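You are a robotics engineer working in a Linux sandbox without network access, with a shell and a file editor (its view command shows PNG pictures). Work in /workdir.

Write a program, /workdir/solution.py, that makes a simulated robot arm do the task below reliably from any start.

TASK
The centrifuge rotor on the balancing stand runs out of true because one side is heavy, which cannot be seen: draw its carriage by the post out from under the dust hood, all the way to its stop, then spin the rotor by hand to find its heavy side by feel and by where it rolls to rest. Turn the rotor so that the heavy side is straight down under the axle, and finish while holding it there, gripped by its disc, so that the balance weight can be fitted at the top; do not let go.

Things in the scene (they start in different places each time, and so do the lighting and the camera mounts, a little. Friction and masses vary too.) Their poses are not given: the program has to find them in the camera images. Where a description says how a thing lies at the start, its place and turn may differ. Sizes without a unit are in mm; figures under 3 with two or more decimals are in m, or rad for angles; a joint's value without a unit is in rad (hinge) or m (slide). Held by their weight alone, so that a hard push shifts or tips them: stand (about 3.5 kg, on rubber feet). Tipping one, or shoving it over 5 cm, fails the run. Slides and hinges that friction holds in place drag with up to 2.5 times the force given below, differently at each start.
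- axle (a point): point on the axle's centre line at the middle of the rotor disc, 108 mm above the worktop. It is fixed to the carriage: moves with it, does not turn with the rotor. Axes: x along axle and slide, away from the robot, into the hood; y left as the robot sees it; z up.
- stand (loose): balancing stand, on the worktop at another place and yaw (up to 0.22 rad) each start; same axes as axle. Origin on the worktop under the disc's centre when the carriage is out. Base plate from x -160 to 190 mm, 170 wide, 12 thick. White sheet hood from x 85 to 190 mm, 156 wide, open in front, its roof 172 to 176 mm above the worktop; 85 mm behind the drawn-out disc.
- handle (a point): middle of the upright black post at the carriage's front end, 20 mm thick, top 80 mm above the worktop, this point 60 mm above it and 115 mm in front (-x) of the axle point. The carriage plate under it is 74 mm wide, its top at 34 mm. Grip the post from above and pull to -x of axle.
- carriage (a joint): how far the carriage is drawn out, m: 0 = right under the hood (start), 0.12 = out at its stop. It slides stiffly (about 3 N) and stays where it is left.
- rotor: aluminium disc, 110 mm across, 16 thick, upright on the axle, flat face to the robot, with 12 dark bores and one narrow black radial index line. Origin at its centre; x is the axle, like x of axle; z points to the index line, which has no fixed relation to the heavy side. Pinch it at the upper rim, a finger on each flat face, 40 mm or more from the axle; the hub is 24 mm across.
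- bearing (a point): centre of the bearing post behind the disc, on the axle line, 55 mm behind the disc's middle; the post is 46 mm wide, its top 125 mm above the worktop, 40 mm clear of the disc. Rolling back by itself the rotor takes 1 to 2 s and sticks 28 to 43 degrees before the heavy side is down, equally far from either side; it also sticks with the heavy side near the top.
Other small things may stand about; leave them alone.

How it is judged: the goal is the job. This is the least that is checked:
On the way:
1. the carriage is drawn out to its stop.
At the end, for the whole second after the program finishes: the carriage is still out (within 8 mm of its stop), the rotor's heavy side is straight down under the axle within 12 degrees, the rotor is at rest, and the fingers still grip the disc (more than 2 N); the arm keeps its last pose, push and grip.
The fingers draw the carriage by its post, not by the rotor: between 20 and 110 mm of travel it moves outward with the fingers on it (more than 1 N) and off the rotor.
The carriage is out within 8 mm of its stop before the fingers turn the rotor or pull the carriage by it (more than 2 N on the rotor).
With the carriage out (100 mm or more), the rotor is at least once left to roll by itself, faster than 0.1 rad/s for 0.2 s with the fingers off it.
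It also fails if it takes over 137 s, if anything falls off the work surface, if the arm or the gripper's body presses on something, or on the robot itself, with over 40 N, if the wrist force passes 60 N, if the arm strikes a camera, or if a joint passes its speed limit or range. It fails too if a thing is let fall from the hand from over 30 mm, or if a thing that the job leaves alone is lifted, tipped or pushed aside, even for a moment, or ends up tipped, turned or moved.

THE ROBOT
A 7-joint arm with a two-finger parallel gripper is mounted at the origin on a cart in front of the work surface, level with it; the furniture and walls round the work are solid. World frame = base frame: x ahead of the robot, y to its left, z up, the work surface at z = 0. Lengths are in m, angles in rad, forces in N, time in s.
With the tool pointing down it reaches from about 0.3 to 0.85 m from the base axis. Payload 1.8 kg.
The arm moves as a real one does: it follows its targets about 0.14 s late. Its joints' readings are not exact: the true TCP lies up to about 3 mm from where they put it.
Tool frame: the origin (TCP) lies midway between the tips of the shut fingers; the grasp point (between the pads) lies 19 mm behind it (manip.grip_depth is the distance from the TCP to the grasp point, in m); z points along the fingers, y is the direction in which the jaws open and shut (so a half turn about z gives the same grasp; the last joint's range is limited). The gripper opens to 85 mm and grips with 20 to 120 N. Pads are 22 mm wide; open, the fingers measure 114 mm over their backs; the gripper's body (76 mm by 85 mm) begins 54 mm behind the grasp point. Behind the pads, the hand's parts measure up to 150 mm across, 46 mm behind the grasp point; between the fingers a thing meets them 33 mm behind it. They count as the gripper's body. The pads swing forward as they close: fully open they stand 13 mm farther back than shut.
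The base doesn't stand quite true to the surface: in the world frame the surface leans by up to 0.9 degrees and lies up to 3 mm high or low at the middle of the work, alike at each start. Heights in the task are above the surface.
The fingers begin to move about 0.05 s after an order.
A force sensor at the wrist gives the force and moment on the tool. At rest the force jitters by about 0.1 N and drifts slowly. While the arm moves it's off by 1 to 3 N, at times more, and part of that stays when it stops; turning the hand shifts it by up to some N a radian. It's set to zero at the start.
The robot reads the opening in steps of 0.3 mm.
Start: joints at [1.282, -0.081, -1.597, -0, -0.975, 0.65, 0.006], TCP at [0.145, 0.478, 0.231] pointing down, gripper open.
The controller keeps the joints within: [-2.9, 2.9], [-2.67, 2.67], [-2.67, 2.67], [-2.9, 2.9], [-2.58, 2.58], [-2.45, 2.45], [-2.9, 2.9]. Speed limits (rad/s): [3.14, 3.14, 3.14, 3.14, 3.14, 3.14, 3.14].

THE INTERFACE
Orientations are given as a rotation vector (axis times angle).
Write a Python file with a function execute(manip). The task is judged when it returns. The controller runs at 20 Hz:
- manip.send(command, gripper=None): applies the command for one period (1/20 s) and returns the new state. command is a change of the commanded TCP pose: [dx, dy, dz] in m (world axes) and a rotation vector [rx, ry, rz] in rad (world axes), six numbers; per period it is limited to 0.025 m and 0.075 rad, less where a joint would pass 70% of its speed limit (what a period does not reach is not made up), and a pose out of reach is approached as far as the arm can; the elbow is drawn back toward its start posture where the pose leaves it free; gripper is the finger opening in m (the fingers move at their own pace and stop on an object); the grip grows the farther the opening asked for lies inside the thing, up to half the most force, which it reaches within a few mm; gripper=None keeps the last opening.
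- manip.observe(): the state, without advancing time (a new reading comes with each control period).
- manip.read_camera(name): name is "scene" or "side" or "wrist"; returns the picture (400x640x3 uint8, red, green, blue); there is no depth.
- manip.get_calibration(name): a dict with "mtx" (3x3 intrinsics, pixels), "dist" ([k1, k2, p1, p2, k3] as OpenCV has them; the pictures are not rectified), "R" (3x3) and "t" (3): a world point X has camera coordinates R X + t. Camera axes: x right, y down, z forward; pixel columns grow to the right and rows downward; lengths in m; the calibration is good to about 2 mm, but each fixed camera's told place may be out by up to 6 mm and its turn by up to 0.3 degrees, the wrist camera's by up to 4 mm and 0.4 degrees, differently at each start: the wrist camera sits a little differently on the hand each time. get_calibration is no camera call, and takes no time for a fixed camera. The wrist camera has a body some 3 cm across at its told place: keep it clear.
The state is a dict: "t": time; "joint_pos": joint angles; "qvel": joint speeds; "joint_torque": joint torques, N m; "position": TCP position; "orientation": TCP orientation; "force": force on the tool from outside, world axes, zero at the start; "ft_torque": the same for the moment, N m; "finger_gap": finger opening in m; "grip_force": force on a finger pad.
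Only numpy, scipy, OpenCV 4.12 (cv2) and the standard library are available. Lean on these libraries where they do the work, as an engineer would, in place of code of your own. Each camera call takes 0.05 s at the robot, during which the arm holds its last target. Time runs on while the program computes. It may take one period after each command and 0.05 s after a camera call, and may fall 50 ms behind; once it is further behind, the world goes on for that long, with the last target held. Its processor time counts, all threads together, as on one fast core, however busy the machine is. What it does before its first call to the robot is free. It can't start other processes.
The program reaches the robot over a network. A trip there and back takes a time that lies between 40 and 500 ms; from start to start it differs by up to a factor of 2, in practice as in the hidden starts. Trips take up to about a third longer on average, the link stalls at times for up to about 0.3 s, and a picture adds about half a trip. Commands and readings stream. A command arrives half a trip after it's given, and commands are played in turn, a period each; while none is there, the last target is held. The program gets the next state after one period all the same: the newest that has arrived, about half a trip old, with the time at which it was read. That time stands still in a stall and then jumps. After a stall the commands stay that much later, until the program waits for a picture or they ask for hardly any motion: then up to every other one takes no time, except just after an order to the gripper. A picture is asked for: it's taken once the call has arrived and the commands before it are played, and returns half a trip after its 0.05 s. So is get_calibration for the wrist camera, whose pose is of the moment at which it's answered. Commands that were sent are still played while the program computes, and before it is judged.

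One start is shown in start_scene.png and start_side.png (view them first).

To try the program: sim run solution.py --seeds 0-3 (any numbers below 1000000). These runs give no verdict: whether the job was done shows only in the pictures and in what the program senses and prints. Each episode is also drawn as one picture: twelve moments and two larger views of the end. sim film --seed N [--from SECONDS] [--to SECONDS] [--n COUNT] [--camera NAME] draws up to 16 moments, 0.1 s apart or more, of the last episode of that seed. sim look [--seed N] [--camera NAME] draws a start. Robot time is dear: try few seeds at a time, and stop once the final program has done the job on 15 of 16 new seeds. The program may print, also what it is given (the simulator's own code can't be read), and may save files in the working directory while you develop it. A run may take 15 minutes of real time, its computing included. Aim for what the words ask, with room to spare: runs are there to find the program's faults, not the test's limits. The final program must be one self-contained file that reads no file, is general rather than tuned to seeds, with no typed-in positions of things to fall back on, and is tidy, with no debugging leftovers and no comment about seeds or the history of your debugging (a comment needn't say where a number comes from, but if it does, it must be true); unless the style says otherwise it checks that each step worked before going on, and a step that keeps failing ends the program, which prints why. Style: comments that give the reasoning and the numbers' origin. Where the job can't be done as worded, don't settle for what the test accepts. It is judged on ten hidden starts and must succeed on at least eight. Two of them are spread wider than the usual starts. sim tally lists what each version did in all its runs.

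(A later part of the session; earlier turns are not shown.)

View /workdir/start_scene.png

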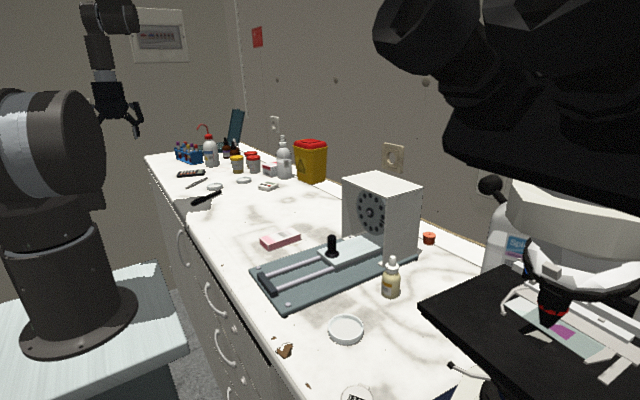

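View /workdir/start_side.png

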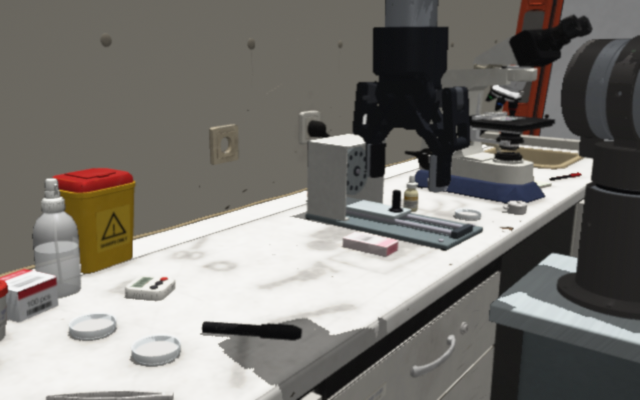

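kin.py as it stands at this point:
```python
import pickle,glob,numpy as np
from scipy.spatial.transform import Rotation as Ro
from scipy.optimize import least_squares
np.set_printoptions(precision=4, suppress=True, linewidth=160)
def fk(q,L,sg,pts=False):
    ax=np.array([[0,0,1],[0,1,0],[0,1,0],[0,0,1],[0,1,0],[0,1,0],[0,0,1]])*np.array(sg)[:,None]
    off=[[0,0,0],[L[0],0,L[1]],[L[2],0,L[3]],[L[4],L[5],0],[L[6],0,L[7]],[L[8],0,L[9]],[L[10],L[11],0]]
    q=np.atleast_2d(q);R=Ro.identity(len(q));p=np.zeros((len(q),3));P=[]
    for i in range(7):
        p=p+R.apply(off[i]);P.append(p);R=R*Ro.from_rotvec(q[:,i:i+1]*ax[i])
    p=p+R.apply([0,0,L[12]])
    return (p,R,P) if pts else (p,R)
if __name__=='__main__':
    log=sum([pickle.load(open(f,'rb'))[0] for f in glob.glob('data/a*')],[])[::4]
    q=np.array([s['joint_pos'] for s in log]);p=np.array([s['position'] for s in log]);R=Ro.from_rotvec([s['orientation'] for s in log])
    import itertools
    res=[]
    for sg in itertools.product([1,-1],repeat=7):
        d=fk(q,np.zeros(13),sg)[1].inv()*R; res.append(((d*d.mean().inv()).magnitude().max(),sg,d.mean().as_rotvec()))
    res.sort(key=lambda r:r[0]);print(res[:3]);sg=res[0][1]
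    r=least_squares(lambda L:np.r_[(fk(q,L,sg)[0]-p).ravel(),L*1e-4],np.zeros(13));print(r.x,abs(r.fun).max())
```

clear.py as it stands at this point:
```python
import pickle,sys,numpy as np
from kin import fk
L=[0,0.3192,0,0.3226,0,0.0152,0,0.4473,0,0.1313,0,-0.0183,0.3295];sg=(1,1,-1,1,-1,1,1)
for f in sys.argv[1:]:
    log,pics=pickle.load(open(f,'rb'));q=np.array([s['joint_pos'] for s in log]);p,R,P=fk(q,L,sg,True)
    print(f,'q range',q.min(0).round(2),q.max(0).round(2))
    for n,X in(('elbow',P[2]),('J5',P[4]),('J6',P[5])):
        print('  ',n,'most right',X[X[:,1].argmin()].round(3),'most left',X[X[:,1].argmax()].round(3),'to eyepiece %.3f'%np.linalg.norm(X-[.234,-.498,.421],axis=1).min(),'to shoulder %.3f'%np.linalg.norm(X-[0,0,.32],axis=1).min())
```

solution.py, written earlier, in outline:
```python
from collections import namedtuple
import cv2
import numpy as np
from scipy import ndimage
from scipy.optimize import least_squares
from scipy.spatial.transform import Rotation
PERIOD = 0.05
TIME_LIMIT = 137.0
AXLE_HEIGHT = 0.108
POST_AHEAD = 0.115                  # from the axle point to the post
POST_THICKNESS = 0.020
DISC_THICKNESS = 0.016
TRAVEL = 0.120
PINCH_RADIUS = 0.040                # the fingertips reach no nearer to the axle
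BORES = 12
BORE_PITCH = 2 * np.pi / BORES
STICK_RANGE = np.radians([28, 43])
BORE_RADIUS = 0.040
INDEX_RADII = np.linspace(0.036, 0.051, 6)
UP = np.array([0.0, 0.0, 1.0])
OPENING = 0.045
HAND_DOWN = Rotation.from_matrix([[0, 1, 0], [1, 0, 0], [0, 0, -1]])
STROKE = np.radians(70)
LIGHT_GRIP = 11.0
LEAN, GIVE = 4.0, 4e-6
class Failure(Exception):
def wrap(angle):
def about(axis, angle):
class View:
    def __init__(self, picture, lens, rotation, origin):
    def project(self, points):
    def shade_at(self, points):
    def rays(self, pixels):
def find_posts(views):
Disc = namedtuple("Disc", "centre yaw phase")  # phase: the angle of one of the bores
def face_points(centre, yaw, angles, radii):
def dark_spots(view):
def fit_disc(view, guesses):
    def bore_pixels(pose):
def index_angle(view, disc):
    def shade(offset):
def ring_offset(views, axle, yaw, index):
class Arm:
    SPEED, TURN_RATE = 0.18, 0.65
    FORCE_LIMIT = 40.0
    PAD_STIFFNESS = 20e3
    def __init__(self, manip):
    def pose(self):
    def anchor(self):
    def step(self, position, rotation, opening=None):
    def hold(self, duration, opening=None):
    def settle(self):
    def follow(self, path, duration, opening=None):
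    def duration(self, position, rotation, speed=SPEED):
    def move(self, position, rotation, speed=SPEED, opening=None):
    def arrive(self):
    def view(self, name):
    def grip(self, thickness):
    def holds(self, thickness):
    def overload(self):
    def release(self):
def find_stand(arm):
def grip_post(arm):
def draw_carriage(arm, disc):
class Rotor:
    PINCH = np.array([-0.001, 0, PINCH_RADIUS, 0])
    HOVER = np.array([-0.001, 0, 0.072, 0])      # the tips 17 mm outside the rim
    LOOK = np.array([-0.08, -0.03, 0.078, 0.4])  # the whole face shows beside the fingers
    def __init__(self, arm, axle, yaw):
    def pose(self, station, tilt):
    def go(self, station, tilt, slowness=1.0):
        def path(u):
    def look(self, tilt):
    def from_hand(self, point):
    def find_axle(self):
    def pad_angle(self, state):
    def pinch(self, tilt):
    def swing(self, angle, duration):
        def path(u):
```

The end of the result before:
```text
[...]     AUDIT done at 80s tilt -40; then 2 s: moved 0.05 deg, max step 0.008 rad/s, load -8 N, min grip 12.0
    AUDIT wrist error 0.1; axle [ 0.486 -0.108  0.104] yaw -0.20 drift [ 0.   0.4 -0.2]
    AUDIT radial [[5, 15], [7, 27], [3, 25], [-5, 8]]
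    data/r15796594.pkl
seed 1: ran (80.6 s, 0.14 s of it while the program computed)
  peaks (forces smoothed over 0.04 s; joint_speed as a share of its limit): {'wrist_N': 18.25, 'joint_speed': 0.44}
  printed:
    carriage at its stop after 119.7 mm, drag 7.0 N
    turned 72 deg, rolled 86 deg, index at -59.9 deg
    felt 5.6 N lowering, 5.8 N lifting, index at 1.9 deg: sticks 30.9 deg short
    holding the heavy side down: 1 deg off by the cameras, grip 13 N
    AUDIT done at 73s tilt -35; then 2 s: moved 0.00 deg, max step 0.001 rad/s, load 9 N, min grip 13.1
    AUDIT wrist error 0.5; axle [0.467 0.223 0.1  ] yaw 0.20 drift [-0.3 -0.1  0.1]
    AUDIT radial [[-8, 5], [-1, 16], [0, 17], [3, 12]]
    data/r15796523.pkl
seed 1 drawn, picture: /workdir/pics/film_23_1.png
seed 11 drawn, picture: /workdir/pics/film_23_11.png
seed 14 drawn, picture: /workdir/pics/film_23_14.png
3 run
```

```bash
cd /workdir; cat -n solution.py; awk 'length>100' solution.py
```

```text
     1	"""Draw out the balancing stand's carriage and hold the rotor with its heavy side down.
     2	
     3	1. The fixed cameras find the black post; a wrist picture of the rotor's ring of bores
     4	   then gives the stand's place and yaw.
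     5	2. The carriage is pulled out by the post until the wrist feels the stop.
     6	3. The rotor is turned by hand and let go, so that it rolls to rest once from each side.
     7	   It sticks equally far short of the bottom both times, so the heavy side is down when
     8	   the index line stands midway between the two rests.
     9	4. The rotor is turned to that angle and held.
    10	
    11	Units are m, rad, N and s. Angles about the axle (the index line's, and the hand's tilt)
    12	count from straight up, right-handed about the stand's x: positive is the robot's right.
    13	"""
    14	from collections import namedtuple
    15	
    16	import cv2
    17	import numpy as np
    18	from scipy import ndimage
    19	from scipy.optimize import least_squares
    20	from scipy.spatial.transform import Rotation
    21	
    22	# Figures from the task description.
    23	PERIOD = 0.05
    24	TIME_LIMIT = 137.0
    25	AXLE_HEIGHT = 0.108
    26	POST_AHEAD = 0.115                  # from the axle point to the post
    27	POST_THICKNESS = 0.020
    28	DISC_THICKNESS = 0.016
    29	TRAVEL = 0.120
    30	PINCH_RADIUS = 0.040                # the fingertips reach no nearer to the axle
    31	BORES = 12
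    32	BORE_PITCH = 2 * np.pi / BORES
    33	STICK_RANGE = np.radians([28, 43])
    34	
    35	# Measured in wrist pictures, against the disc's given 55 mm radius. The index line lies
    36	# midway between two bores and runs from a radius of 33 mm to the rim.
    37	BORE_RADIUS = 0.040
    38	INDEX_RADII = np.linspace(0.036, 0.051, 6)
    39	
    40	UP = np.array([0.0, 0.0, 1.0])
    41	# 12 mm of room on each side of the post, yet the hand stays well clear of the hood.
    42	OPENING = 0.045
    43	# Fingers down and jaws along the stand's x, which puts the wrist camera on the left.
    44	HAND_DOWN = Rotation.from_matrix([[0, 1, 0], [1, 0, 0], [0, 0, -1]])
    45	# One turn of the rotor by hand. Friction holds the rotor over two arcs of at most 86
    46	# degrees, with at least 94 between them: two strokes always leave such an arc, and none
    47	# can jump from one arc into the other.
    48	STROKE = np.radians(70)
    49	# The joints' friction takes the hand 1 to 3 mm off its path, so the pads must be able to
    50	# slip: a 21 N grip put over 30 N on the axle, while a 6 N grip faded to under 2 N.
    51	LIGHT_GRIP = 11.0
    52	# While it grips, the hand gives way along its fingers so as to lean on the stand with
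    53	# LEAN, rather than lift it. GIVE is in m per N and period: with the 10 N/mm measured for
    54	# the arm, that is a time constant of 1.25 s, twice the delay from command to reading.
    55	LEAN, GIVE = 4.0, 4e-6
    56	
    57	
    58	class Failure(Exception):
    59	    """A step did not work and cannot be put right."""
    60	
    61	
    62	def wrap(angle):
    63	    return (angle + np.pi) % (2 * np.pi) - np.pi
    64	
    65	
    66	def about(axis, angle):
    67	    return Rotation.from_euler(axis, angle)
    68	
    69	
    70	# ---------------------------------------------------------------------------- vision
    71	
    72	class View:
    73	    """A picture and the pose (rotation to the world, place) of the camera that took it."""
    74	
    75	    def __init__(self, picture, lens, rotation, origin):
    76	        self.grey = cv2.cvtColor(picture, cv2.COLOR_RGB2GRAY)
    77	        # Differences of log brightness are the same in light and in shadow.
    78	        self.shade = np.log(self.grey.astype(np.float32) + 8)
    79	        self.mtx, self.dist = lens["mtx"], lens["dist"]
    80	        self.rotation, self.origin = rotation, origin
    81	
    82	    def project(self, points):
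    83	        """Pixels of world points. cv2.projectPoints is too slow for the search grids."""
    84	        local = (points - self.origin) @ self.rotation
    85	        xy = local[..., :2] / np.maximum(local[..., 2:], 1e-3)
    86	        x, y = xy[..., :1], xy[..., 1:]
    87	        r2 = np.minimum(x * x + y * y, 2.0)  # keeps far-off points from folding back in
    88	        k1, k2, p1, p2, k3 = self.dist
    89	        bent = xy * (1 + r2 * (k1 + r2 * (k2 + r2 * k3)) + 2 * (p2 * x + p1 * y))
    90	        return (bent + r2 * [p2, p1]) * np.diag(self.mtx)[:2] + self.mtx[:2, 2]
    91	
    92	    def shade_at(self, points):
    93	        px = self.project(points)
    94	        return ndimage.map_coordinates(self.shade, [px[..., 1], px[..., 0]],
    95	                                       order=1, mode="nearest")
    96	
    97	    def rays(self, pixels):
    98	        xy = cv2.undistortPoints(pixels[:, None], self.mtx, self.dist)[:, 0]
    99	        return np.c_[xy, np.ones(len(xy))] @ self.rotation.T
   100	
   101	
   102	def find_posts(views):
   103	    """The likeliest places of the post, best first: upright, dark, lighter on both sides."""
   104	    # The grid covers the free worktop in front of the arm; the heights are on the bare post.
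   105	    x, y = np.mgrid[0.33:0.68:0.003, -0.35:0.42:0.003]
   106	    inside = np.stack([np.stack([x, y, np.full_like(x, z)], -1) for z in (0.048, 0.059, 0.070)])
   107	    score = 1.0
   108	    for view in views:
   109	        across = np.cross(inside[0] - view.origin, UP)
   110	        across *= POST_THICKNESS / np.linalg.norm(across, axis=-1, keepdims=True)
   111	        beside = np.minimum(view.shade_at(inside + across), view.shade_at(inside - across))
   112	        contrast = np.maximum((beside - view.shade_at(inside)).min(0), 0)
   113	        # Spread by about 1 cm, which is how far a fixed camera's line of sight may be out.
   114	        # The 0.1 leaves a chance to a post that something hides from one of the cameras.
   115	        score = score * (0.1 + ndimage.gaussian_filter(ndimage.maximum_filter(contrast, 5), 2))
   116	    peaks = (score == ndimage.maximum_filter(score, 15)) & (score > 0.05)
   117	    return np.c_[x[peaks], y[peaks]][np.argsort(-score[peaks])[:3]]
   118	
   119	
   120	Disc = namedtuple("Disc", "centre yaw phase")  # phase: the angle of one of the bores
   121	
   122	
   123	def face_points(centre, yaw, angles, radii):
   124	    """World points on the face of the disc that is turned to the robot."""
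   125	    local = np.broadcast_arrays(-DISC_THICKNESS / 2, -radii * np.sin(angles), radii * np.cos(angles))
   126	    return centre + np.stack(local, -1) @ about("z", yaw).as_matrix().T
   127	
   128	
   129	def dark_spots(view):
   130	    """Centres of dark oval blobs of about a bore's size (8 to 20 pixels across)."""
   131	    params = cv2.SimpleBlobDetector_Params()
   132	    params.minThreshold, params.maxThreshold, params.thresholdStep = 15, 200, 5
   133	    params.minArea, params.maxArea = 25, 600
   134	    params.minConvexity, params.minInertiaRatio, params.minDistBetweenBlobs = 0.85, 0.12, 5
   135	    smooth = cv2.GaussianBlur(view.grey, (0, 0), 0.8)
   136	    found = cv2.SimpleBlobDetector_create(params).detect(smooth)
   137	    return np.array([spot.pt for spot in found])
   138	
   139	
   140	def fit_disc(view, guesses):
   141	    """Fit the ring of bores near one of the (centre, yaw) guesses; None if it is not there."""
   142	    spots = dark_spots(view)
   143	    if len(spots) < 8:
   144	        return None
   145	    rays = view.rays(spots)
   146	    turns = np.exp(1j * BORE_PITCH * np.arange(BORES))
   147	    chord = BORE_RADIUS * abs(turns[1] - 1)
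   148	
   149	    # Lay the spots on the guessed face, as complex numbers whose argument is the angle
   150	    # about the axle. Any two that could be neighbours define a ring; keep the fullest.
   151	    best_score, best = 0, None
   152	    for centre, yaw in guesses:
   153	        frame = about("z", yaw).as_matrix()
   154	        eye, aims = (view.origin - centre) @ frame, rays @ frame
   155	        hits = eye + aims * (-DISC_THICKNESS / 2 - eye[0]) / aims[:, :1]
   156	        flat = hits[:, 2] - 1j * hits[:, 1]
   157	        pairs = (abs(abs(flat[:, None] - flat) - chord) < 0.004) & (abs(flat) < 0.075)
   158	        for i, j in np.argwhere(pairs):
   159	            spoke = (flat[j] - flat[i]) / (turns[1] - 1)
   160	            hub = flat[i] - spoke
   161	            misses = abs((hub + spoke * turns)[:, None] - flat).min(1)
   162	            score = np.maximum(1 - misses / 0.006, 0).sum()
   163	            if score > best_score:
   164	                best_score = score
   165	                best = np.r_[centre + frame @ [0, -hub.imag, hub.real], yaw, np.angle(spoke)]
   166	    if best is None:
   167	        return None
   168	
   169	    def bore_pixels(pose):
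   170	        angles = pose[4] + BORE_PITCH * np.arange(BORES)
   171	        return view.project(face_points(pose[:3], pose[3], angles, BORE_RADIUS))
   172	
   173	    # A tightening gate (pixels) sheds bores that are partly hidden and so seen off centre.
   174	    for gate in (6, 2, 0.8):
   175	        misses = np.linalg.norm(bore_pixels(best)[:, None] - spots, axis=-1)
   176	        seen = misses.min(1) < gate
   177	        if seen.sum() < 7:
   178	            return None
   179	        matched = spots[misses.argmin(1)[seen]]
   180	        best = least_squares(lambda pose: (bore_pixels(pose)[seen] - matched).ravel(), best,
   181	                             x_scale=[1, 1, 1, 10, 10], loss="soft_l1", f_scale=0.3).x
   182	    return Disc(best[:3], best[3], best[4])
   183	
   184	
   185	def index_angle(view, disc):
   186	    """The index line's angle; None if no gap between two bores is clearly the darkest."""
   187	    gaps = disc.phase + BORE_PITCH * (np.arange(BORES) + 0.5)
   188	
   189	    def shade(offset):
   190	        return view.shade_at(face_points(disc.centre, disc.yaw, gaps[:, None] + offset, INDEX_RADII))
   191	
   192	    # 0.09 rad to the side is off the line, but not yet on a bore. Taking the darker side
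   193	    # keeps the edge of a shadow from passing for the line.
   194	    contrast = np.median(np.minimum(shade(-0.09), shade(0.09)) - shade(0), axis=1)
   195	    second, first = np.sort(contrast)[-2:]
   196	    if first < 0.15 or first < 2 * second:
   197	        return None
   198	    return wrap(gaps[contrast.argmax()])
   199	
   200	
   201	def ring_offset(views, axle, yaw, index):
   202	    """How far the rotor is turned past the given index angle, up to half a bore pitch.
   203	
   204	    This is for the fixed cameras, which see the disc while it is held, but with bores too
   205	    small to pick out singly: whole rings are tried instead. None if no view shows one.
   206	    """
   207	    offsets = np.radians(np.arange(-15, 15))
   208	    spokes = index + offsets[:, None] + BORE_PITCH / 2 * np.arange(2 * BORES)  # gap, bore, ...
   209	    ring = face_points(axle, yaw, spokes, BORE_RADIUS)
   210	    best_score, best = 0.1, None
   211	    for view in views:
   212	        # The camera's own error may shift the ring by a centimetre across its picture.
   213	        shifts = np.mgrid[-0.012:0.0121:0.0015, -0.012:0.0121:0.0015].reshape(2, -1).T
   214	        shade = view.shade_at(ring + (shifts @ view.rotation[:, :2].T)[:, None, None])
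   215	        gaps, bores = shade[..., 0::2], shade[..., 1::2]
   216	        contrast = np.minimum(gaps, np.roll(gaps, -1, axis=-1)) - bores
   217	        score = np.clip(contrast, -0.1, 0.7).mean(-1).max(0)
   218	        if score.max() > best_score:
   219	            best_score, best = score.max(), offsets[score.argmax()]
   220	    return best
   221	
   222	
   223	# ---------------------------------------------------------------------------- the arm
   224	
   225	class Arm:
   226	    """Streams smooth moves and keeps track of the pose that has been commanded."""
   227	
   228	    # Mean speeds; the peaks, 1.5 times these, are far inside the limits per period.
   229	    SPEED, TURN_RATE = 0.18, 0.65
   230	    # The pads slip on the disc at up to some 25 N; the task allows 60 N at the wrist.
   231	    FORCE_LIMIT = 40.0
   232	    # Measured: the grip grows by about 20 N for each mm ordered inside a thing.
   233	    PAD_STIFFNESS = 20e3
   234	
   235	    def __init__(self, manip):
   236	        self.manip = manip
   237	        self.state = manip.observe()
   238	        self.anchor()
   239	        # The wrist camera's mount is read once, at rest; that saves a trip per picture.
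   240	        self.lens = manip.get_calibration("wrist")
   241	        self.state = manip.observe()
   242	        position, rotation = self.pose()
   243	        to_world = self.lens["R"].T
   244	        self.camera_turn = rotation.as_matrix().T @ to_world
   245	        self.camera_place = rotation.inv().apply(-to_world @ self.lens["t"] - position)
   246	
   247	    def pose(self):
   248	        return np.array(self.state["position"]), Rotation.from_rotvec(self.state["orientation"])
   249	
   250	    def anchor(self):
   251	        """Commands are increments: with the arm free and at rest, count from where it is."""
   252	        self.position, self.rotation = self.pose()
   253	
   254	    def step(self, position, rotation, opening=None):
   255	        change = np.r_[position - self.position, (rotation * self.rotation.inv()).as_rotvec()]
   256	        self.state = self.manip.send(change, gripper=opening)
   257	        self.position, self.rotation = position, rotation
   258	        force = np.linalg.norm(self.state["force"])
   259	        if force > self.FORCE_LIMIT:
   260	            raise Failure(f"the hand ran into something ({force:.0f} N)")
   261	        if self.state["t"] > TIME_LIMIT - 2:
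   262	            raise Failure("out of time")
   263	
   264	    def hold(self, duration, opening=None):
   265	        return self.follow(lambda u: (self.position, self.rotation), duration, opening)
   266	
   267	    def settle(self):
   268	        """Wait until the readings show the end of the last move, however slow the link."""
   269	        self.hold(0.35)  # the arm's 0.14 s of lag dies away
   270	        self.manip.get_calibration("wrist")  # answered only once all commands are played
   271	        self.hold(PERIOD)
   272	
   273	    def follow(self, path, duration, opening=None):
   274	        """Run along path(u), 0 <= u <= 1, from rest to rest; returns the readings meanwhile."""
   275	        readings = []
   276	        for u in np.linspace(0, 1, round(duration / PERIOD) + 1)[1:]:
   277	            self.step(*path(u * u * (3 - 2 * u)), opening)
   278	            readings.append(self.state)
   279	        return readings
   280	
   281	    def duration(self, position, rotation, speed=SPEED):
   282	        return max(0.5, np.linalg.norm(position - self.position) / speed,
   283	                   (rotation * self.rotation.inv()).magnitude() / self.TURN_RATE)
< truncated lines 284-391 >
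...nt then is."""
   392	    inward, hand = about("z", disc.yaw).apply([1, 0, 0]), arm.rotation
   393	    start = arm.pose()[0]
   394	
   395	    # The stand was measured to slide at 11 N when the hand lifts at it, and the carriage
   396	    # may drag with 7.5 N. So the hand creeps over the last 8 mm: at the 1.7 N/mm that
   397	    # the arm has in this direction, the half second that a reading takes costs 2.5 N.
   398	    speed, pulls = 0.0, []
   399	    while True:
   400	        to_creep = TRAVEL - 0.008 - (start - arm.position) @ inward
   401	        speed = min(speed + 0.005, 0.06, max(0.003, 2.5 * to_creep))
   402	        arm.step(arm.position - speed * PERIOD * inward + GIVE * arm.overload() * UP, hand)
   403	        drawn, pull = (start - arm.pose()[0]) @ inward, arm.state["force"] @ inward
   404	        if pull > 15 or not arm.holds(POST_THICKNESS):
   405	            raise Failure(f"the carriage jammed or slipped after {1000 * drawn:.0f} mm")
   406	        pulls.append(pull)
   407	        drag = np.median(pulls[-30:])
   408	        # Past the full travel it can only be the whole stand that is following.
   409	        if (drawn > TRAVEL - 0.010 and pull > drag + 2) or drawn > TRAVEL + 0.003:
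   410	            break
   411	    print(f"carriage at its stop after {1000 * drawn:.1f} mm, drag {drag:.1f} N")
   412	
   413	    # Take back the overrun, which pulls at the stand.
   414	    arm.step(arm.position + ((arm.pose()[0] - arm.position) @ inward) * inward, hand)
   415	    arm.settle()
   416	    # The jaws are centred on the post, which places the disc better than the camera does.
   417	    axle = disc.centre + ((arm.pose()[0] - disc.centre) @ inward + POST_AHEAD) * inward
   418	    arm.release()
   419	    arm.move(arm.position + 0.12 * UP, hand)
   420	    return axle
   421	
   422	
   423	class Rotor:
   424	    """The drawn-out rotor, and the hand's moves round its axle."""
   425	
   426	    # A station is (along the axle, to the left, out from the axle, pitch) before tilting.
   427	    # The pinch aims 1 mm short, so that it holds the carriage to its stop, not off it.
   428	    PINCH = np.array([-0.001, 0, PINCH_RADIUS, 0])
   429	    HOVER = np.array([-0.001, 0, 0.072, 0])      # the tips 17 mm outside the rim
   430	    LOOK = np.array([-0.08, -0.03, 0.078, 0.4])  # the whole face shows beside the fingers
   431	
   432	    def __init__(self, arm, axle, yaw):
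   433	        self.arm, self.axle, self.yaw = arm, axle, yaw
   434	        self.frame = about("z", yaw)
   435	        self.skew = 0.0       # m along the axle per rad of tilt
   436	        self.expected = None  # where the camera saw the disc, relative to the tilted hand
   437	        # The hand and wrist are 0.55 m long from the axle. They stay within 0.33 m to the
   438	        # right of the base, as tall equipment stands beyond; the rest of a stroke is left.
   439	        right = min(STROKE / 2, np.arcsin(np.clip((0.33 + axle[1]) / 0.55, 0.1, 1)))
   440	        self.tilts = (right - STROKE, right)
   441	        self.station, self.tilt = self.LOOK, right
   442	        arm.move(*self.pose(self.station, self.tilt))
   443	
   444	    def pose(self, station, tilt):
   445	        tilted = self.frame * about("x", tilt)
   446	        position = self.axle + tilted.apply(station[:3] + [self.skew * tilt, 0, 0])
   447	        return position, tilted * about("y", -station[3]) * HAND_DOWN
   448	
   449	    def go(self, station, tilt, slowness=1.0):
   450	        """Move on an arc round the axle, so that no chord cuts through the disc."""
   451	        start, first = self.station, self.tilt
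   452	        offset = self.arm.position - self.pose(start, first)[0]  # if the axle was corrected
   453	        self.station, self.tilt = station, tilt
   454	
   455	        def path(u):
   456	            position, rotation = self.pose(start + u * (station - start), first + u * (tilt - first))
   457	            return position + (1 - u) * offset, rotation
   458	
   459	        self.arm.follow(path, slowness * self.arm.duration(*path(1), speed=0.09))
   460	
   461	    def look(self, tilt):
   462	        """The index angle and the disc's centre, once two pictures in a row show it at rest."""
   463	        # Here the wrist is near the base, and tilting swings the first joint fast.
   464	        self.go(self.LOOK, tilt, slowness=1.0 if tilt == self.tilt else 1.5)
   465	        self.arm.hold(0.2)
   466	        last = None
   467	        for _ in range(8):
   468	            self.arm.hold(0.3)
   469	            view = self.arm.view("wrist")
   470	            disc = fit_disc(view, [(self.axle, self.yaw)])
   471	            angle = None if disc is None else index_angle(view, disc)
   472	            if None not in (angle, last) and abs(wrap(angle - last)) < np.radians(0.5):
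   473	                return angle, disc.centre
   474	            last = angle
   475	        raise Failure("the index line was not seen at rest")
   476	
   477	    def from_hand(self, point):
   478	        position, rotation = self.pose(self.PINCH, self.tilt)
   479	        return rotation.inv().apply(point - position)
   480	
   481	    def find_axle(self):
   482	        """Place the axle from both ends of a stroke; returns the index angle.
   483	
   484	        The error in the camera's mount turns with the hand and the axle does not, so two
   485	        tilts tell them apart. Strokes round a wrong centre would drag at the stand.
   486	        """
   487	        left, right = self.tilts
   488	        _, from_right = self.look(right)
   489	        angle, from_left = self.look(left)
   490	        seen = self.frame.inv().apply([from_left - self.axle, from_right - self.axle])
   491	        # In the disc's plane, as complex numbers: seen = shift + mount error * e^(i tilt).
   492	        shift, _ = np.linalg.solve([[1, np.exp(1j * left)], [1, np.exp(1j * right)]],
   493	                                   seen[:, 1] + 1j * seen[:, 2])
   494	        if abs(shift) > 0.015 or abs(seen[:, 0].mean()) > 0.012:
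   495	            raise Failure("the rotor is not where the carriage should have brought it")
   496	        self.axle = self.axle + self.frame.apply([0, shift.real, shift.imag])
   497	        # The joints' errors also move the hand along the axle as it tilts, by a few mm.
   498	        self.skew = (seen[1, 0] - seen[0, 0]) / STROKE
   499	        self.expected = self.from_hand(from_left)
   500	        return angle
   501	
   502	    def pad_angle(self, state):
   503	        """The angle of the middle of the pads' hold, 7 mm behind the tips.
   504	
   505	        The pads pivot on the disc, so this tells its turn better than the hand's tilt does.
   506	        """
   507	        pads = state["position"] + Rotation.from_rotvec(state["orientation"]).apply([0, 0, -0.007])
   508	        _, y, z = self.frame.inv().apply(pads - self.axle)
   509	        return np.arctan2(-y, z)
   510	
   511	    def pinch(self, tilt):
   512	        for _ in range(2):
   513	            self.go(self.HOVER, tilt)
   514	            self.arm.arrive()
   515	            self.go(self.PINCH, tilt, slowness=1.4)
   516	            if self.arm.grip(DISC_THICKNESS):
   517	                return
   518	            self.let_go()
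   519	        raise Failure("the fingers keep missing the disc")
   520	
   521	    def swing(self, angle, duration):
   522	        """Tilt the pinching hand by angle, while its distance from the axle gives way."""
   523	        first = self.tilt
   524	
   525	        def path(u):
   526	            # At most 4 mm, which leaves the pads 11 mm of the rim.
   527	            radius = np.clip(self.station[2] + GIVE * self.arm.overload(),
   528	                             PINCH_RADIUS - 0.004, PINCH_RADIUS + 0.004)
   529	            self.station, self.tilt = np.r_[self.PINCH[:2], radius, 0], first + u * angle
   530	            return self.pose(self.station, self.tilt)
   531	
   532	        return self.arm.follow(path, duration)
   533	
   534	    def carry(self, angle):
   535	        """Turn the pinched disc; returns the turn made and the mean push it took at the rim."""
   536	        start = self.pad_angle(self.arm.state)
   537	        readings = self.swing(angle, 0.8 + abs(angle) / 0.55) + self.swing(0, 0.3)
   538	        self.arm.settle()
   539	        if not self.arm.holds(DISC_THICKNESS):
   540	            raise Failure("the disc slipped from the fingers")
   541	        at = np.array([self.pad_angle(state) for state in readings])
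   542	        forces = self.frame.inv().apply([state["force"] for state in readings])
   543	        pushes = forces[:, 1] * np.cos(at) + forces[:, 2] * np.sin(at)
   544	        # Averaged over angle (work per radian), so that the link's delay does not matter.
   545	        push = np.sum(pushes[1:] * np.diff(at)) / max(np.ptp(at), 0.01)
   546	        return self.pad_angle(self.arm.state) - start, push
   547	
   548	    def hold_still(self):
   549	        """Ease off the axle, then wait until the arm creeps under 0.2 degrees in a second."""
   550	        for _ in range(4):
   551	            if abs(self.arm.overload()) > 5:
   552	                self.swing(0, 0.6)
   553	        for _ in range(4):
   554	            if np.ptp([self.pad_angle(state) for state in self.arm.hold(1.0)]) < np.radians(0.2):
   555	                return
   556	
   557	    def let_go(self):
   558	        self.arm.release()
   559	        self.go(self.HOVER, self.tilt)
   560	
   561	    def spin(self, angle):
   562	        """One stroke, after which the rotor is left to itself; returns as carry does."""
   563	        self.pinch(np.mean(self.tilts) - angle / 2)
   564	        result = self.carry(angle)
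   565	        self.let_go()
   566	        return result
   567	
   568	    def rest_angle(self):
   569	        """The index angle at which the rotor has stopped, with the carriage still in place."""
   570	        angle, centre = self.look(self.tilt)
   571	        if np.linalg.norm(self.from_hand(centre) - self.expected) > 0.008:
   572	            raise Failure("the carriage or the stand has been pushed out of place")
   573	        return angle
   574	
   575	
   576	def first_rest(rotor, angle):
   577	    """Spin on until the rotor rolls by itself; returns its rest and the side it came from."""
   578	    for _ in range(3):
   579	        turned, _ = rotor.spin(STROKE)
   580	        rest = rotor.rest_angle()
   581	        rolled = wrap(rest - angle - turned)
   582	        print(f"turned {np.degrees(turned):.0f} deg, rolled {np.degrees(rolled):.0f} deg, "
   583	              f"index at {np.degrees(rest):.1f} deg")
   584	        # Less than this could be the pads' slip, which is a few degrees.
   585	        if abs(rolled) > np.radians(15):
   586	            return rest, -np.sign(rolled)
   587	        angle = rest
   588	    raise Failure("the rotor does not roll by itself")
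   589	
   590	
   591	def find_heavy_side(rotor, rest, side):
   592	    """Let it roll from the other side; returns the index angles (heavy side down, now)."""
   593	    last = None
   594	    for _ in range(2):
   595	        # Two strokes of 60 degrees take the heavy side through the bottom and up to about
   596	        # level. Only the second lifts it, so that one must feel the harder; both cover
   597	        # the same poses, which cancels the force sensor's error.
   598	        _, lowering = rotor.spin(-side * np.radians(60))
   599	        _, lifting = rotor.spin(-side * np.radians(60))
   600	        other = rotor.rest_angle()
   601	        stick = side * wrap(rest - other) / 2
   602	        print(f"felt {lowering:.1f} N lowering, {lifting:.1f} N lifting, index at "
   603	              f"{np.degrees(other):.1f} deg: sticks {np.degrees(stick):.1f} deg short")
   604	        slack = np.radians(3)
   605	        # The feel differs by only 1 to 2 N, so a repeated roll may confirm in its place.
   606	        # A repeat and the last turn take up to 40 s; short of that, the rests must do alone.
   607	        confirmed = lifting > lowering or (last is not None and abs(stick - last) < slack)
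   608	        late = rotor.arm.state["t"] > TIME_LIMIT - 45
   609	        if (confirmed or late) and STICK_RANGE[0] - slack < stick < STICK_RANGE[1] + slack:
   610	            return wrap(other + side * stick), other
   611	        rest, side, last = other, -side, stick
   612	    raise Failure("the rests and the feel do not agree on a heavy side")
   613	
   614	
   615	def hold_heavy_side_down(rotor, goal, angle):
   616	    """Turn the index line from angle to goal, and keep hold."""
   617	    arm, turn = rotor.arm, wrap(goal - angle)
   618	    # End as far to one side as the tilts allow, up to 40 degrees: that leaves the top
   619	    # free for the balance weight.
   620	    left, right = rotor.tilts
   621	    end = max(left + max(turn, 0), right + min(turn, 0), key=abs)
   622	    end = max(end, np.radians(-40))
   623	    rotor.pinch(end - turn)
   624	    error = -turn
   625	    for attempt in range(3):
   626	        # The hand tends to run a few degrees past, so a correction makes up only part.
   627	        error += rotor.carry(-error * (0.7 if attempt else 1))[0]
   628	        rotor.hold_still()
   629	        # The pads cannot feel their own slip; the fixed cameras see it.
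   630	        seen = ring_offset([arm.view("scene"), arm.view("side")], rotor.axle, rotor.yaw, goal)
   631	        error = error if seen is None else seen
   632	        if abs(error) < np.radians(4):
   633	            break
   634	    else:
   635	        raise Failure(f"the rotor stays {np.degrees(error):.0f} degrees off")
   636	    if not arm.holds(DISC_THICKNESS):
   637	        raise Failure("the disc slipped from the fingers")
   638	    print(f"holding the heavy side down: {np.degrees(error):.0f} deg off by the "
   639	          f"{'hand alone' if seen is None else 'cameras'}, grip {arm.state['grip_force']:.0f} N")
   640	
   641	
   642	def execute(manip):
   643	    try:
   644	        arm = Arm(manip)
   645	        disc = grip_post(arm)
   646	        rotor = Rotor(arm, draw_carriage(arm, disc), disc.yaw)
   647	        rest, side = first_rest(rotor, rotor.find_axle())
   648	        goal, angle = find_heavy_side(rotor, rest, side)
   649	        hold_heavy_side_down(rotor, goal, angle)
   650	    except Failure as reason:
   651	        print(f"stopped: {reason}")
    local = np.broadcast_arrays(-DISC_THICKNESS / 2, -radii * np.sin(angles), radii * np.cos(angles))
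        return view.shade_at(face_points(disc.centre, disc.yaw, gaps[:, None] + offset, INDEX_RADII))
        self.follow(lambda u: (start + u * (position - start), Rotation.from_rotvec(u * turn) * first),
            position, rotation = self.pose(start + u * (station - start), first + u * (tilt - first))
```

```bash
cd /workdir; python3 - <<'E'
s=open('solution.py').read()
s=s.replace('''# slip: a 21 N grip put over 30 N on the axle, while a 6 N grip faded to under 2 N.''','''# slip. Measured: a 21 N grip loads the axle with over 30 N; a 6 N grip can fade to 2 N.''')
s=s.replace("PINCH_RADIUS = 0.040                # the fingertips reach no nearer to the axle","PINCH_RADIUS = 0.040                # from the axle to the fingertips")
s=s.replace('''    local = np.broadcast_arrays(-DISC_THICKNESS / 2, -radii * np.sin(angles), radii * np.cos(angles))
    return centre + np.stack(local, -1) @ about("z", yaw).as_matrix().T''','''    y, z = -radii * np.sin(angles), radii * np.cos(angles)
    local = np.stack([np.full_like(y, -DISC_THICKNESS / 2), y, z], -1)
    return centre + local @ about("z", yaw).as_matrix().T''')
s=s.replace('''        return view.shade_at(face_points(disc.centre, disc.yaw, gaps[:, None] + offset, INDEX_RADII))''','''        angles = gaps[:, None] + offset
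        return view.shade_at(face_points(disc.centre, disc.yaw, angles, INDEX_RADII))''')
s=s.replace('''        self.follow(lambda u: (start + u * (position - start), Rotation.from_rotvec(u * turn) * first),
                    self.duration(position, rotation, speed), opening)''','''
        def path(u):
            return start + u * (position - start), Rotation.from_rotvec(u * turn) * first

        self.follow(path, self.duration(position, rotation, speed), opening)''')
s=s.replace('''            position, rotation = self.pose(start + u * (station - start), first + u * (tilt - first))''','''            position, rotation = self.pose(start + u * (station - start),
                                           first + u * (tilt - first))''')
s=s.replace('''    best_score, best = 0.1, None
''','''    best_score, best = 0.25, None  # measured: true rings score over 0.3, false ones under 0.2
''')
s=s.replace("The feel differs by only 1 to 2 N, so","The two mostly differ by under 1 N, so").replace("take up to 40 s","take about 40 s")
s=s.replace('''   the index line stands midway between the two rests.''','''   the index line stands midway between the two rests. The push felt at the wrist is too
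   rough to give an angle, and serves as a check on which way is down.''')
s=s.replace("as tall equipment stands beyond; the rest of a stroke is left.","as tall equipment stands beyond; the strokes lean left instead.")
open('solution.py','w').write(s)
E
cat > sweep.py <<'E'
import numpy as np,itertools
from kin import fk,Ro
import solution as S
np.set_printoptions(precision=2,suppress=True,linewidth=200)
L=[0,0.3192,0,0.3226,0,0.0152,0,0.4473,0,0.1313,0,-0.0183,0.3295];sg=(1,1,-1,1,-1,1,1);Z=Ro.from_rotvec([0,0,np.pi])
q0=np.array([1.282,-0.081,-1.597,0,-0.975,0.65,0.006]);lim=np.array([2.9,2.67,2.67,2.9,2.58,2.45,2.9])
class M:
    def __init__(s): s.q=q0.copy();s.Q=[s.q];p,R=fk(s.q,L,sg);s.p=p[0];s.R=R[0]*Z
    def observe(s): return dict(t=0,position=s.p,orientation=s.R.as_rotvec(),force=-4*s.R.apply([0,0,1]))
    def get_calibration(s,n): return dict(R=np.eye(3),t=np.zeros(3))
    def send(s,c,gripper=None):
        s.p=s.p+c[:3];s.R=Ro.from_rotvec(c[3:])*s.R
        p,R=fk(s.q+np.r_[np.zeros((1,7)),np.eye(7)*1e-5],L,sg);R=R*Z
        J=np.c_[p[1:]-p[0],(R[1:]*R[0].inv()).as_rotvec()].T/1e-5;P=np.linalg.pinv(J)
        s.q=s.q+P@np.r_[s.p-p[0],(s.R*R[0].inv()).as_rotvec()]+.1*(np.eye(7)-P@J)@(q0-s.q);s.Q.append(s.q);return s.observe()
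for x,y,yaw in [(.442,-.126,.16)]+list(itertools.product([.40,.60],[-.27,0,.31],[-.3,.3])):
    m=M();a=S.Arm(m);F=S.about('z',yaw);ax=np.array([x,y,.105]);post=ax+F.apply([.005,0,-.056]);lean=S.about('y',-.45)*S.HAND_DOWN
    a.move(np.array([.38,.2,.32]),S.about('y',-.3)*S.HAND_DOWN)
    for z in(.25,.17):a.move(np.r_[post[:2]+[-.04,-.03],z],lean)
    a.move(post+[0,0,.05],F*S.HAND_DOWN);a.move(post,a.rotation);a.move(post-F.apply([.12,0,0]),a.rotation);a.move(a.position+[0,0,.12],a.rotation)
    r=S.Rotor(a,ax,yaw);l,h=r.tilts;r.go(r.LOOK,l,1.5)
    for t0,t1 in((l,h),(l,h),(h,l),(h,l)):
        r.go(r.HOVER,t0);r.go(r.PINCH,t0,1.4);r.swing(t1-t0,3);r.go(r.HOVER,t1);r.go(r.LOOK,t1)
    Q=np.array(m.Q);P=fk(Q,L,sg,True)[2]
    print(x,y,yaw,'margin',(lim-abs(Q).max(0)),'speed %.2f'%(abs(np.diff(Q,axis=0)).max()*20/3.14),'wrist-shoulder %.2f'%min(np.linalg.norm(P[i]-[0,0,.32],axis=1).min() for i in(4,5)),'wrist y min %.2f'%min(P[4][:,1].min(),P[5][:,1].min()))
E
python3 sweep.py; python3 clear.py data/r15796525.pkl
```

```text
0.442 -0.126 0.16 margin [1.62 1.54 0.09 2.03 1.03 1.65 0.2 ] speed 0.59 wrist-shoulder 0.22 wrist y min -0.32
0.4 -0.27 -0.3 margin [1.62 1.73 0.23 1.97 1.26 1.76 0.22] speed 0.55 wrist-shoulder 0.27 wrist y min -0.30
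0.4 -0.27 0.3 margin [ 1.62  1.04 -0.35  1.72  0.41  1.56 -0.15] speed 1.11 wrist-shoulder 0.10 wrist y min -0.39
0.4 0 -0.3 margin [1.58 1.38 0.09 2.2  1.1  1.7  0.56] speed 0.82 wrist-shoulder 0.23 wrist y min -0.22
0.4 0 0.3 margin [1.62 1.39 0.16 2.19 0.93 1.59 0.16] speed 0.74 wrist-shoulder 0.21 wrist y min -0.29
0.4 0.31 -0.3 margin [1.62 1.37 0.03 2.3  1.25 1.3  1.6 ] speed 0.94 wrist-shoulder 0.20 wrist y min 0.04
0.4 0.31 0.3 margin [1.5  1.68 0.16 2.18 1.45 1.56 0.87] speed 0.49 wrist-shoulder 0.27 wrist y min -0.03
0.6 -0.27 -0.3 margin [1.62 1.85 0.71 1.81 1.44 1.5  0.56] speed 0.39 wrist-shoulder 0.44 wrist y min -0.30
0.6 -0.27 0.3 margin [1.62 2.04 0.04 1.39 1.44 1.59 0.17] speed 0.63 wrist-shoulder 0.23 wrist y min -0.39
0.6 0 -0.3 margin [1.62 2.07 0.39 2.16 1.45 1.46 0.87] speed 0.42 wrist-shoulder 0.34 wrist y min -0.22
0.6 0 0.3 margin [1.62 2.08 0.46 2.17 1.45 1.44 0.39] speed 0.39 wrist-shoulder 0.36 wrist y min -0.30
0.6 0.31 -0.3 margin [1.62 1.57 0.35 2.27 1.45 0.84 1.5 ] speed 0.47 wrist-shoulder 0.33 wrist y min 0.05
0.6 0.31 0.3 margin [1.62 1.94 0.7  2.14 1.45 1.4  0.78] speed 0.38 wrist-shoulder 0.44 wrist y min -0.03
data/r15796525.pkl q range [-1.02 -1.17 -2.64 -0.89 -1.45  0.1  -2.71] [ 1.28  0.1  -1.58  0.51 -0.86  0.72  0.01]
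   elbow most right [-0.171 -0.211  0.494] most left [-0.158  0.147  0.559] to eyepiece 0.494 to shoulder 0.322
   J5 most right [ 0.205 -0.308  0.57 ] most left [0.106 0.409 0.663] to eyepiece 0.244 to shoulder 0.226
   J6 most right [ 0.278 -0.322  0.462] most left [0.128 0.485 0.558] to eyepiece 0.187 to shoulder 0.216
```

```bash
cd /workdir; python3 - <<'E'
s=open('solution.py').read()
s=s.replace('''    LOOK = np.array([-0.08, -0.03, 0.078, 0.4])  # the whole face shows beside the fingers
''','''    # From here the whole face shows beside the fingers, 27 degrees off the camera's axis.
    # Pitching the hand to centre it would fold the elbow to its limit at a near stand.
    LOOK = np.array([-0.10, -0.03, 0.076])
''').replace("np.array([-0.001, 0, PINCH_RADIUS, 0])","np.array([-0.001, 0, PINCH_RADIUS])").replace("np.array([-0.001, 0, 0.072, 0])      #","np.array([-0.001, 0, 0.072])  #")
s=s.replace("out from the axle, pitch) before tilting","out from the axle) before tilting")
s=s.replace('''        position = self.axle + tilted.apply(station[:3] + [self.skew * tilt, 0, 0])
        return position, tilted * about("y", -station[3]) * HAND_DOWN''','''        return self.axle + tilted.apply(station + [self.skew * tilt, 0, 0]), tilted * HAND_DOWN''').replace("np.r_[self.PINCH[:2], radius, 0]","np.r_[self.PINCH[:2], radius]")
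s=s.replace('''        # Here the wrist is near the base, and tilting swings the first joint fast.
        self.go(self.LOOK, tilt, slowness=1.0 if tilt == self.tilt else 1.5)
''','''        self.go(self.LOOK, tilt)
''').replace("r.go(r.LOOK,l,1.5)","")
open('solution.py','w').write(s)
s=open('sweep.py').read().replace("r.go(r.LOOK,l,1.5)","r.go(r.LOOK,l)").replace("[(.442,-.126,.16)]","[(.442,-.126,.16),(.43,-.2,.22),(.43,-.23,.28),(.42,-.15,.28)]")
open('sweep.py','w').write(s)
E
python3 sweep.py
```

```text
0.442 -0.126 0.16 margin [1.62 1.84 0.37 2.13 1.27 1.68 0.42] speed 0.47 wrist-shoulder 0.33 wrist y min -0.31
0.43 -0.2 0.22 margin [1.62 1.83 0.23 1.97 1.17 1.72 0.33] speed 0.52 wrist-shoulder 0.27 wrist y min -0.33
0.43 -0.23 0.28 margin [1.62 1.84 0.12 1.88 1.11 1.74 0.26] speed 0.55 wrist-shoulder 0.24 wrist y min -0.34
0.42 -0.15 0.28 margin [1.62 1.8  0.24 2.06 1.12 1.69 0.29] speed 0.53 wrist-shoulder 0.26 wrist y min -0.32
0.4 -0.27 -0.3 margin [1.62 1.8  0.51 2.03 1.34 1.76 0.22] speed 0.48 wrist-shoulder 0.37 wrist y min -0.30
0.4 -0.27 0.3 margin [ 1.62  1.75 -0.03  1.79  0.95  1.8   0.18] speed 0.62 wrist-shoulder 0.19 wrist y min -0.36
0.4 0 -0.3 margin [1.62 1.6  0.27 2.34 1.29 1.7  0.72] speed 0.62 wrist-shoulder 0.27 wrist y min -0.22
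0.4 0 0.3 margin [1.62 1.6  0.27 2.34 1.2  1.63 0.34] speed 0.53 wrist-shoulder 0.27 wrist y min -0.27
0.4 0.31 -0.3 margin [1.62 1.64 0.15 2.3  1.45 1.3  1.6 ] speed 0.48 wrist-shoulder 0.26 wrist y min 0.04
0.4 0.31 0.3 margin [1.62 2.11 0.53 2.3  1.45 1.56 0.92] speed 0.48 wrist-shoulder 0.38 wrist y min -0.01
0.6 -0.27 -0.3 margin [1.62 1.85 0.75 1.96 1.44 1.5  0.56] speed 0.39 wrist-shoulder 0.44 wrist y min -0.30
0.6 -0.27 0.3 margin [1.62 2.04 0.44 1.67 1.44 1.59 0.41] speed 0.49 wrist-shoulder 0.36 wrist y min -0.36
0.6 0 -0.3 margin [1.62 2.07 0.66 2.29 1.45 1.46 0.96] speed 0.40 wrist-shoulder 0.43 wrist y min -0.22
0.6 0 0.3 margin [1.62 2.08 0.66 2.29 1.45 1.45 0.54] speed 0.34 wrist-shoulder 0.43 wrist y min -0.27
0.6 0.31 -0.3 margin [1.62 1.57 0.63 2.27 1.45 0.83 1.5 ] speed 0.42 wrist-shoulder 0.42 wrist y min 0.05
0.6 0.31 0.3 margin [1.62 1.94 0.85 2.3  1.45 1.4  0.93] speed 0.34 wrist-shoulder 0.47 wrist y min -0.00
```

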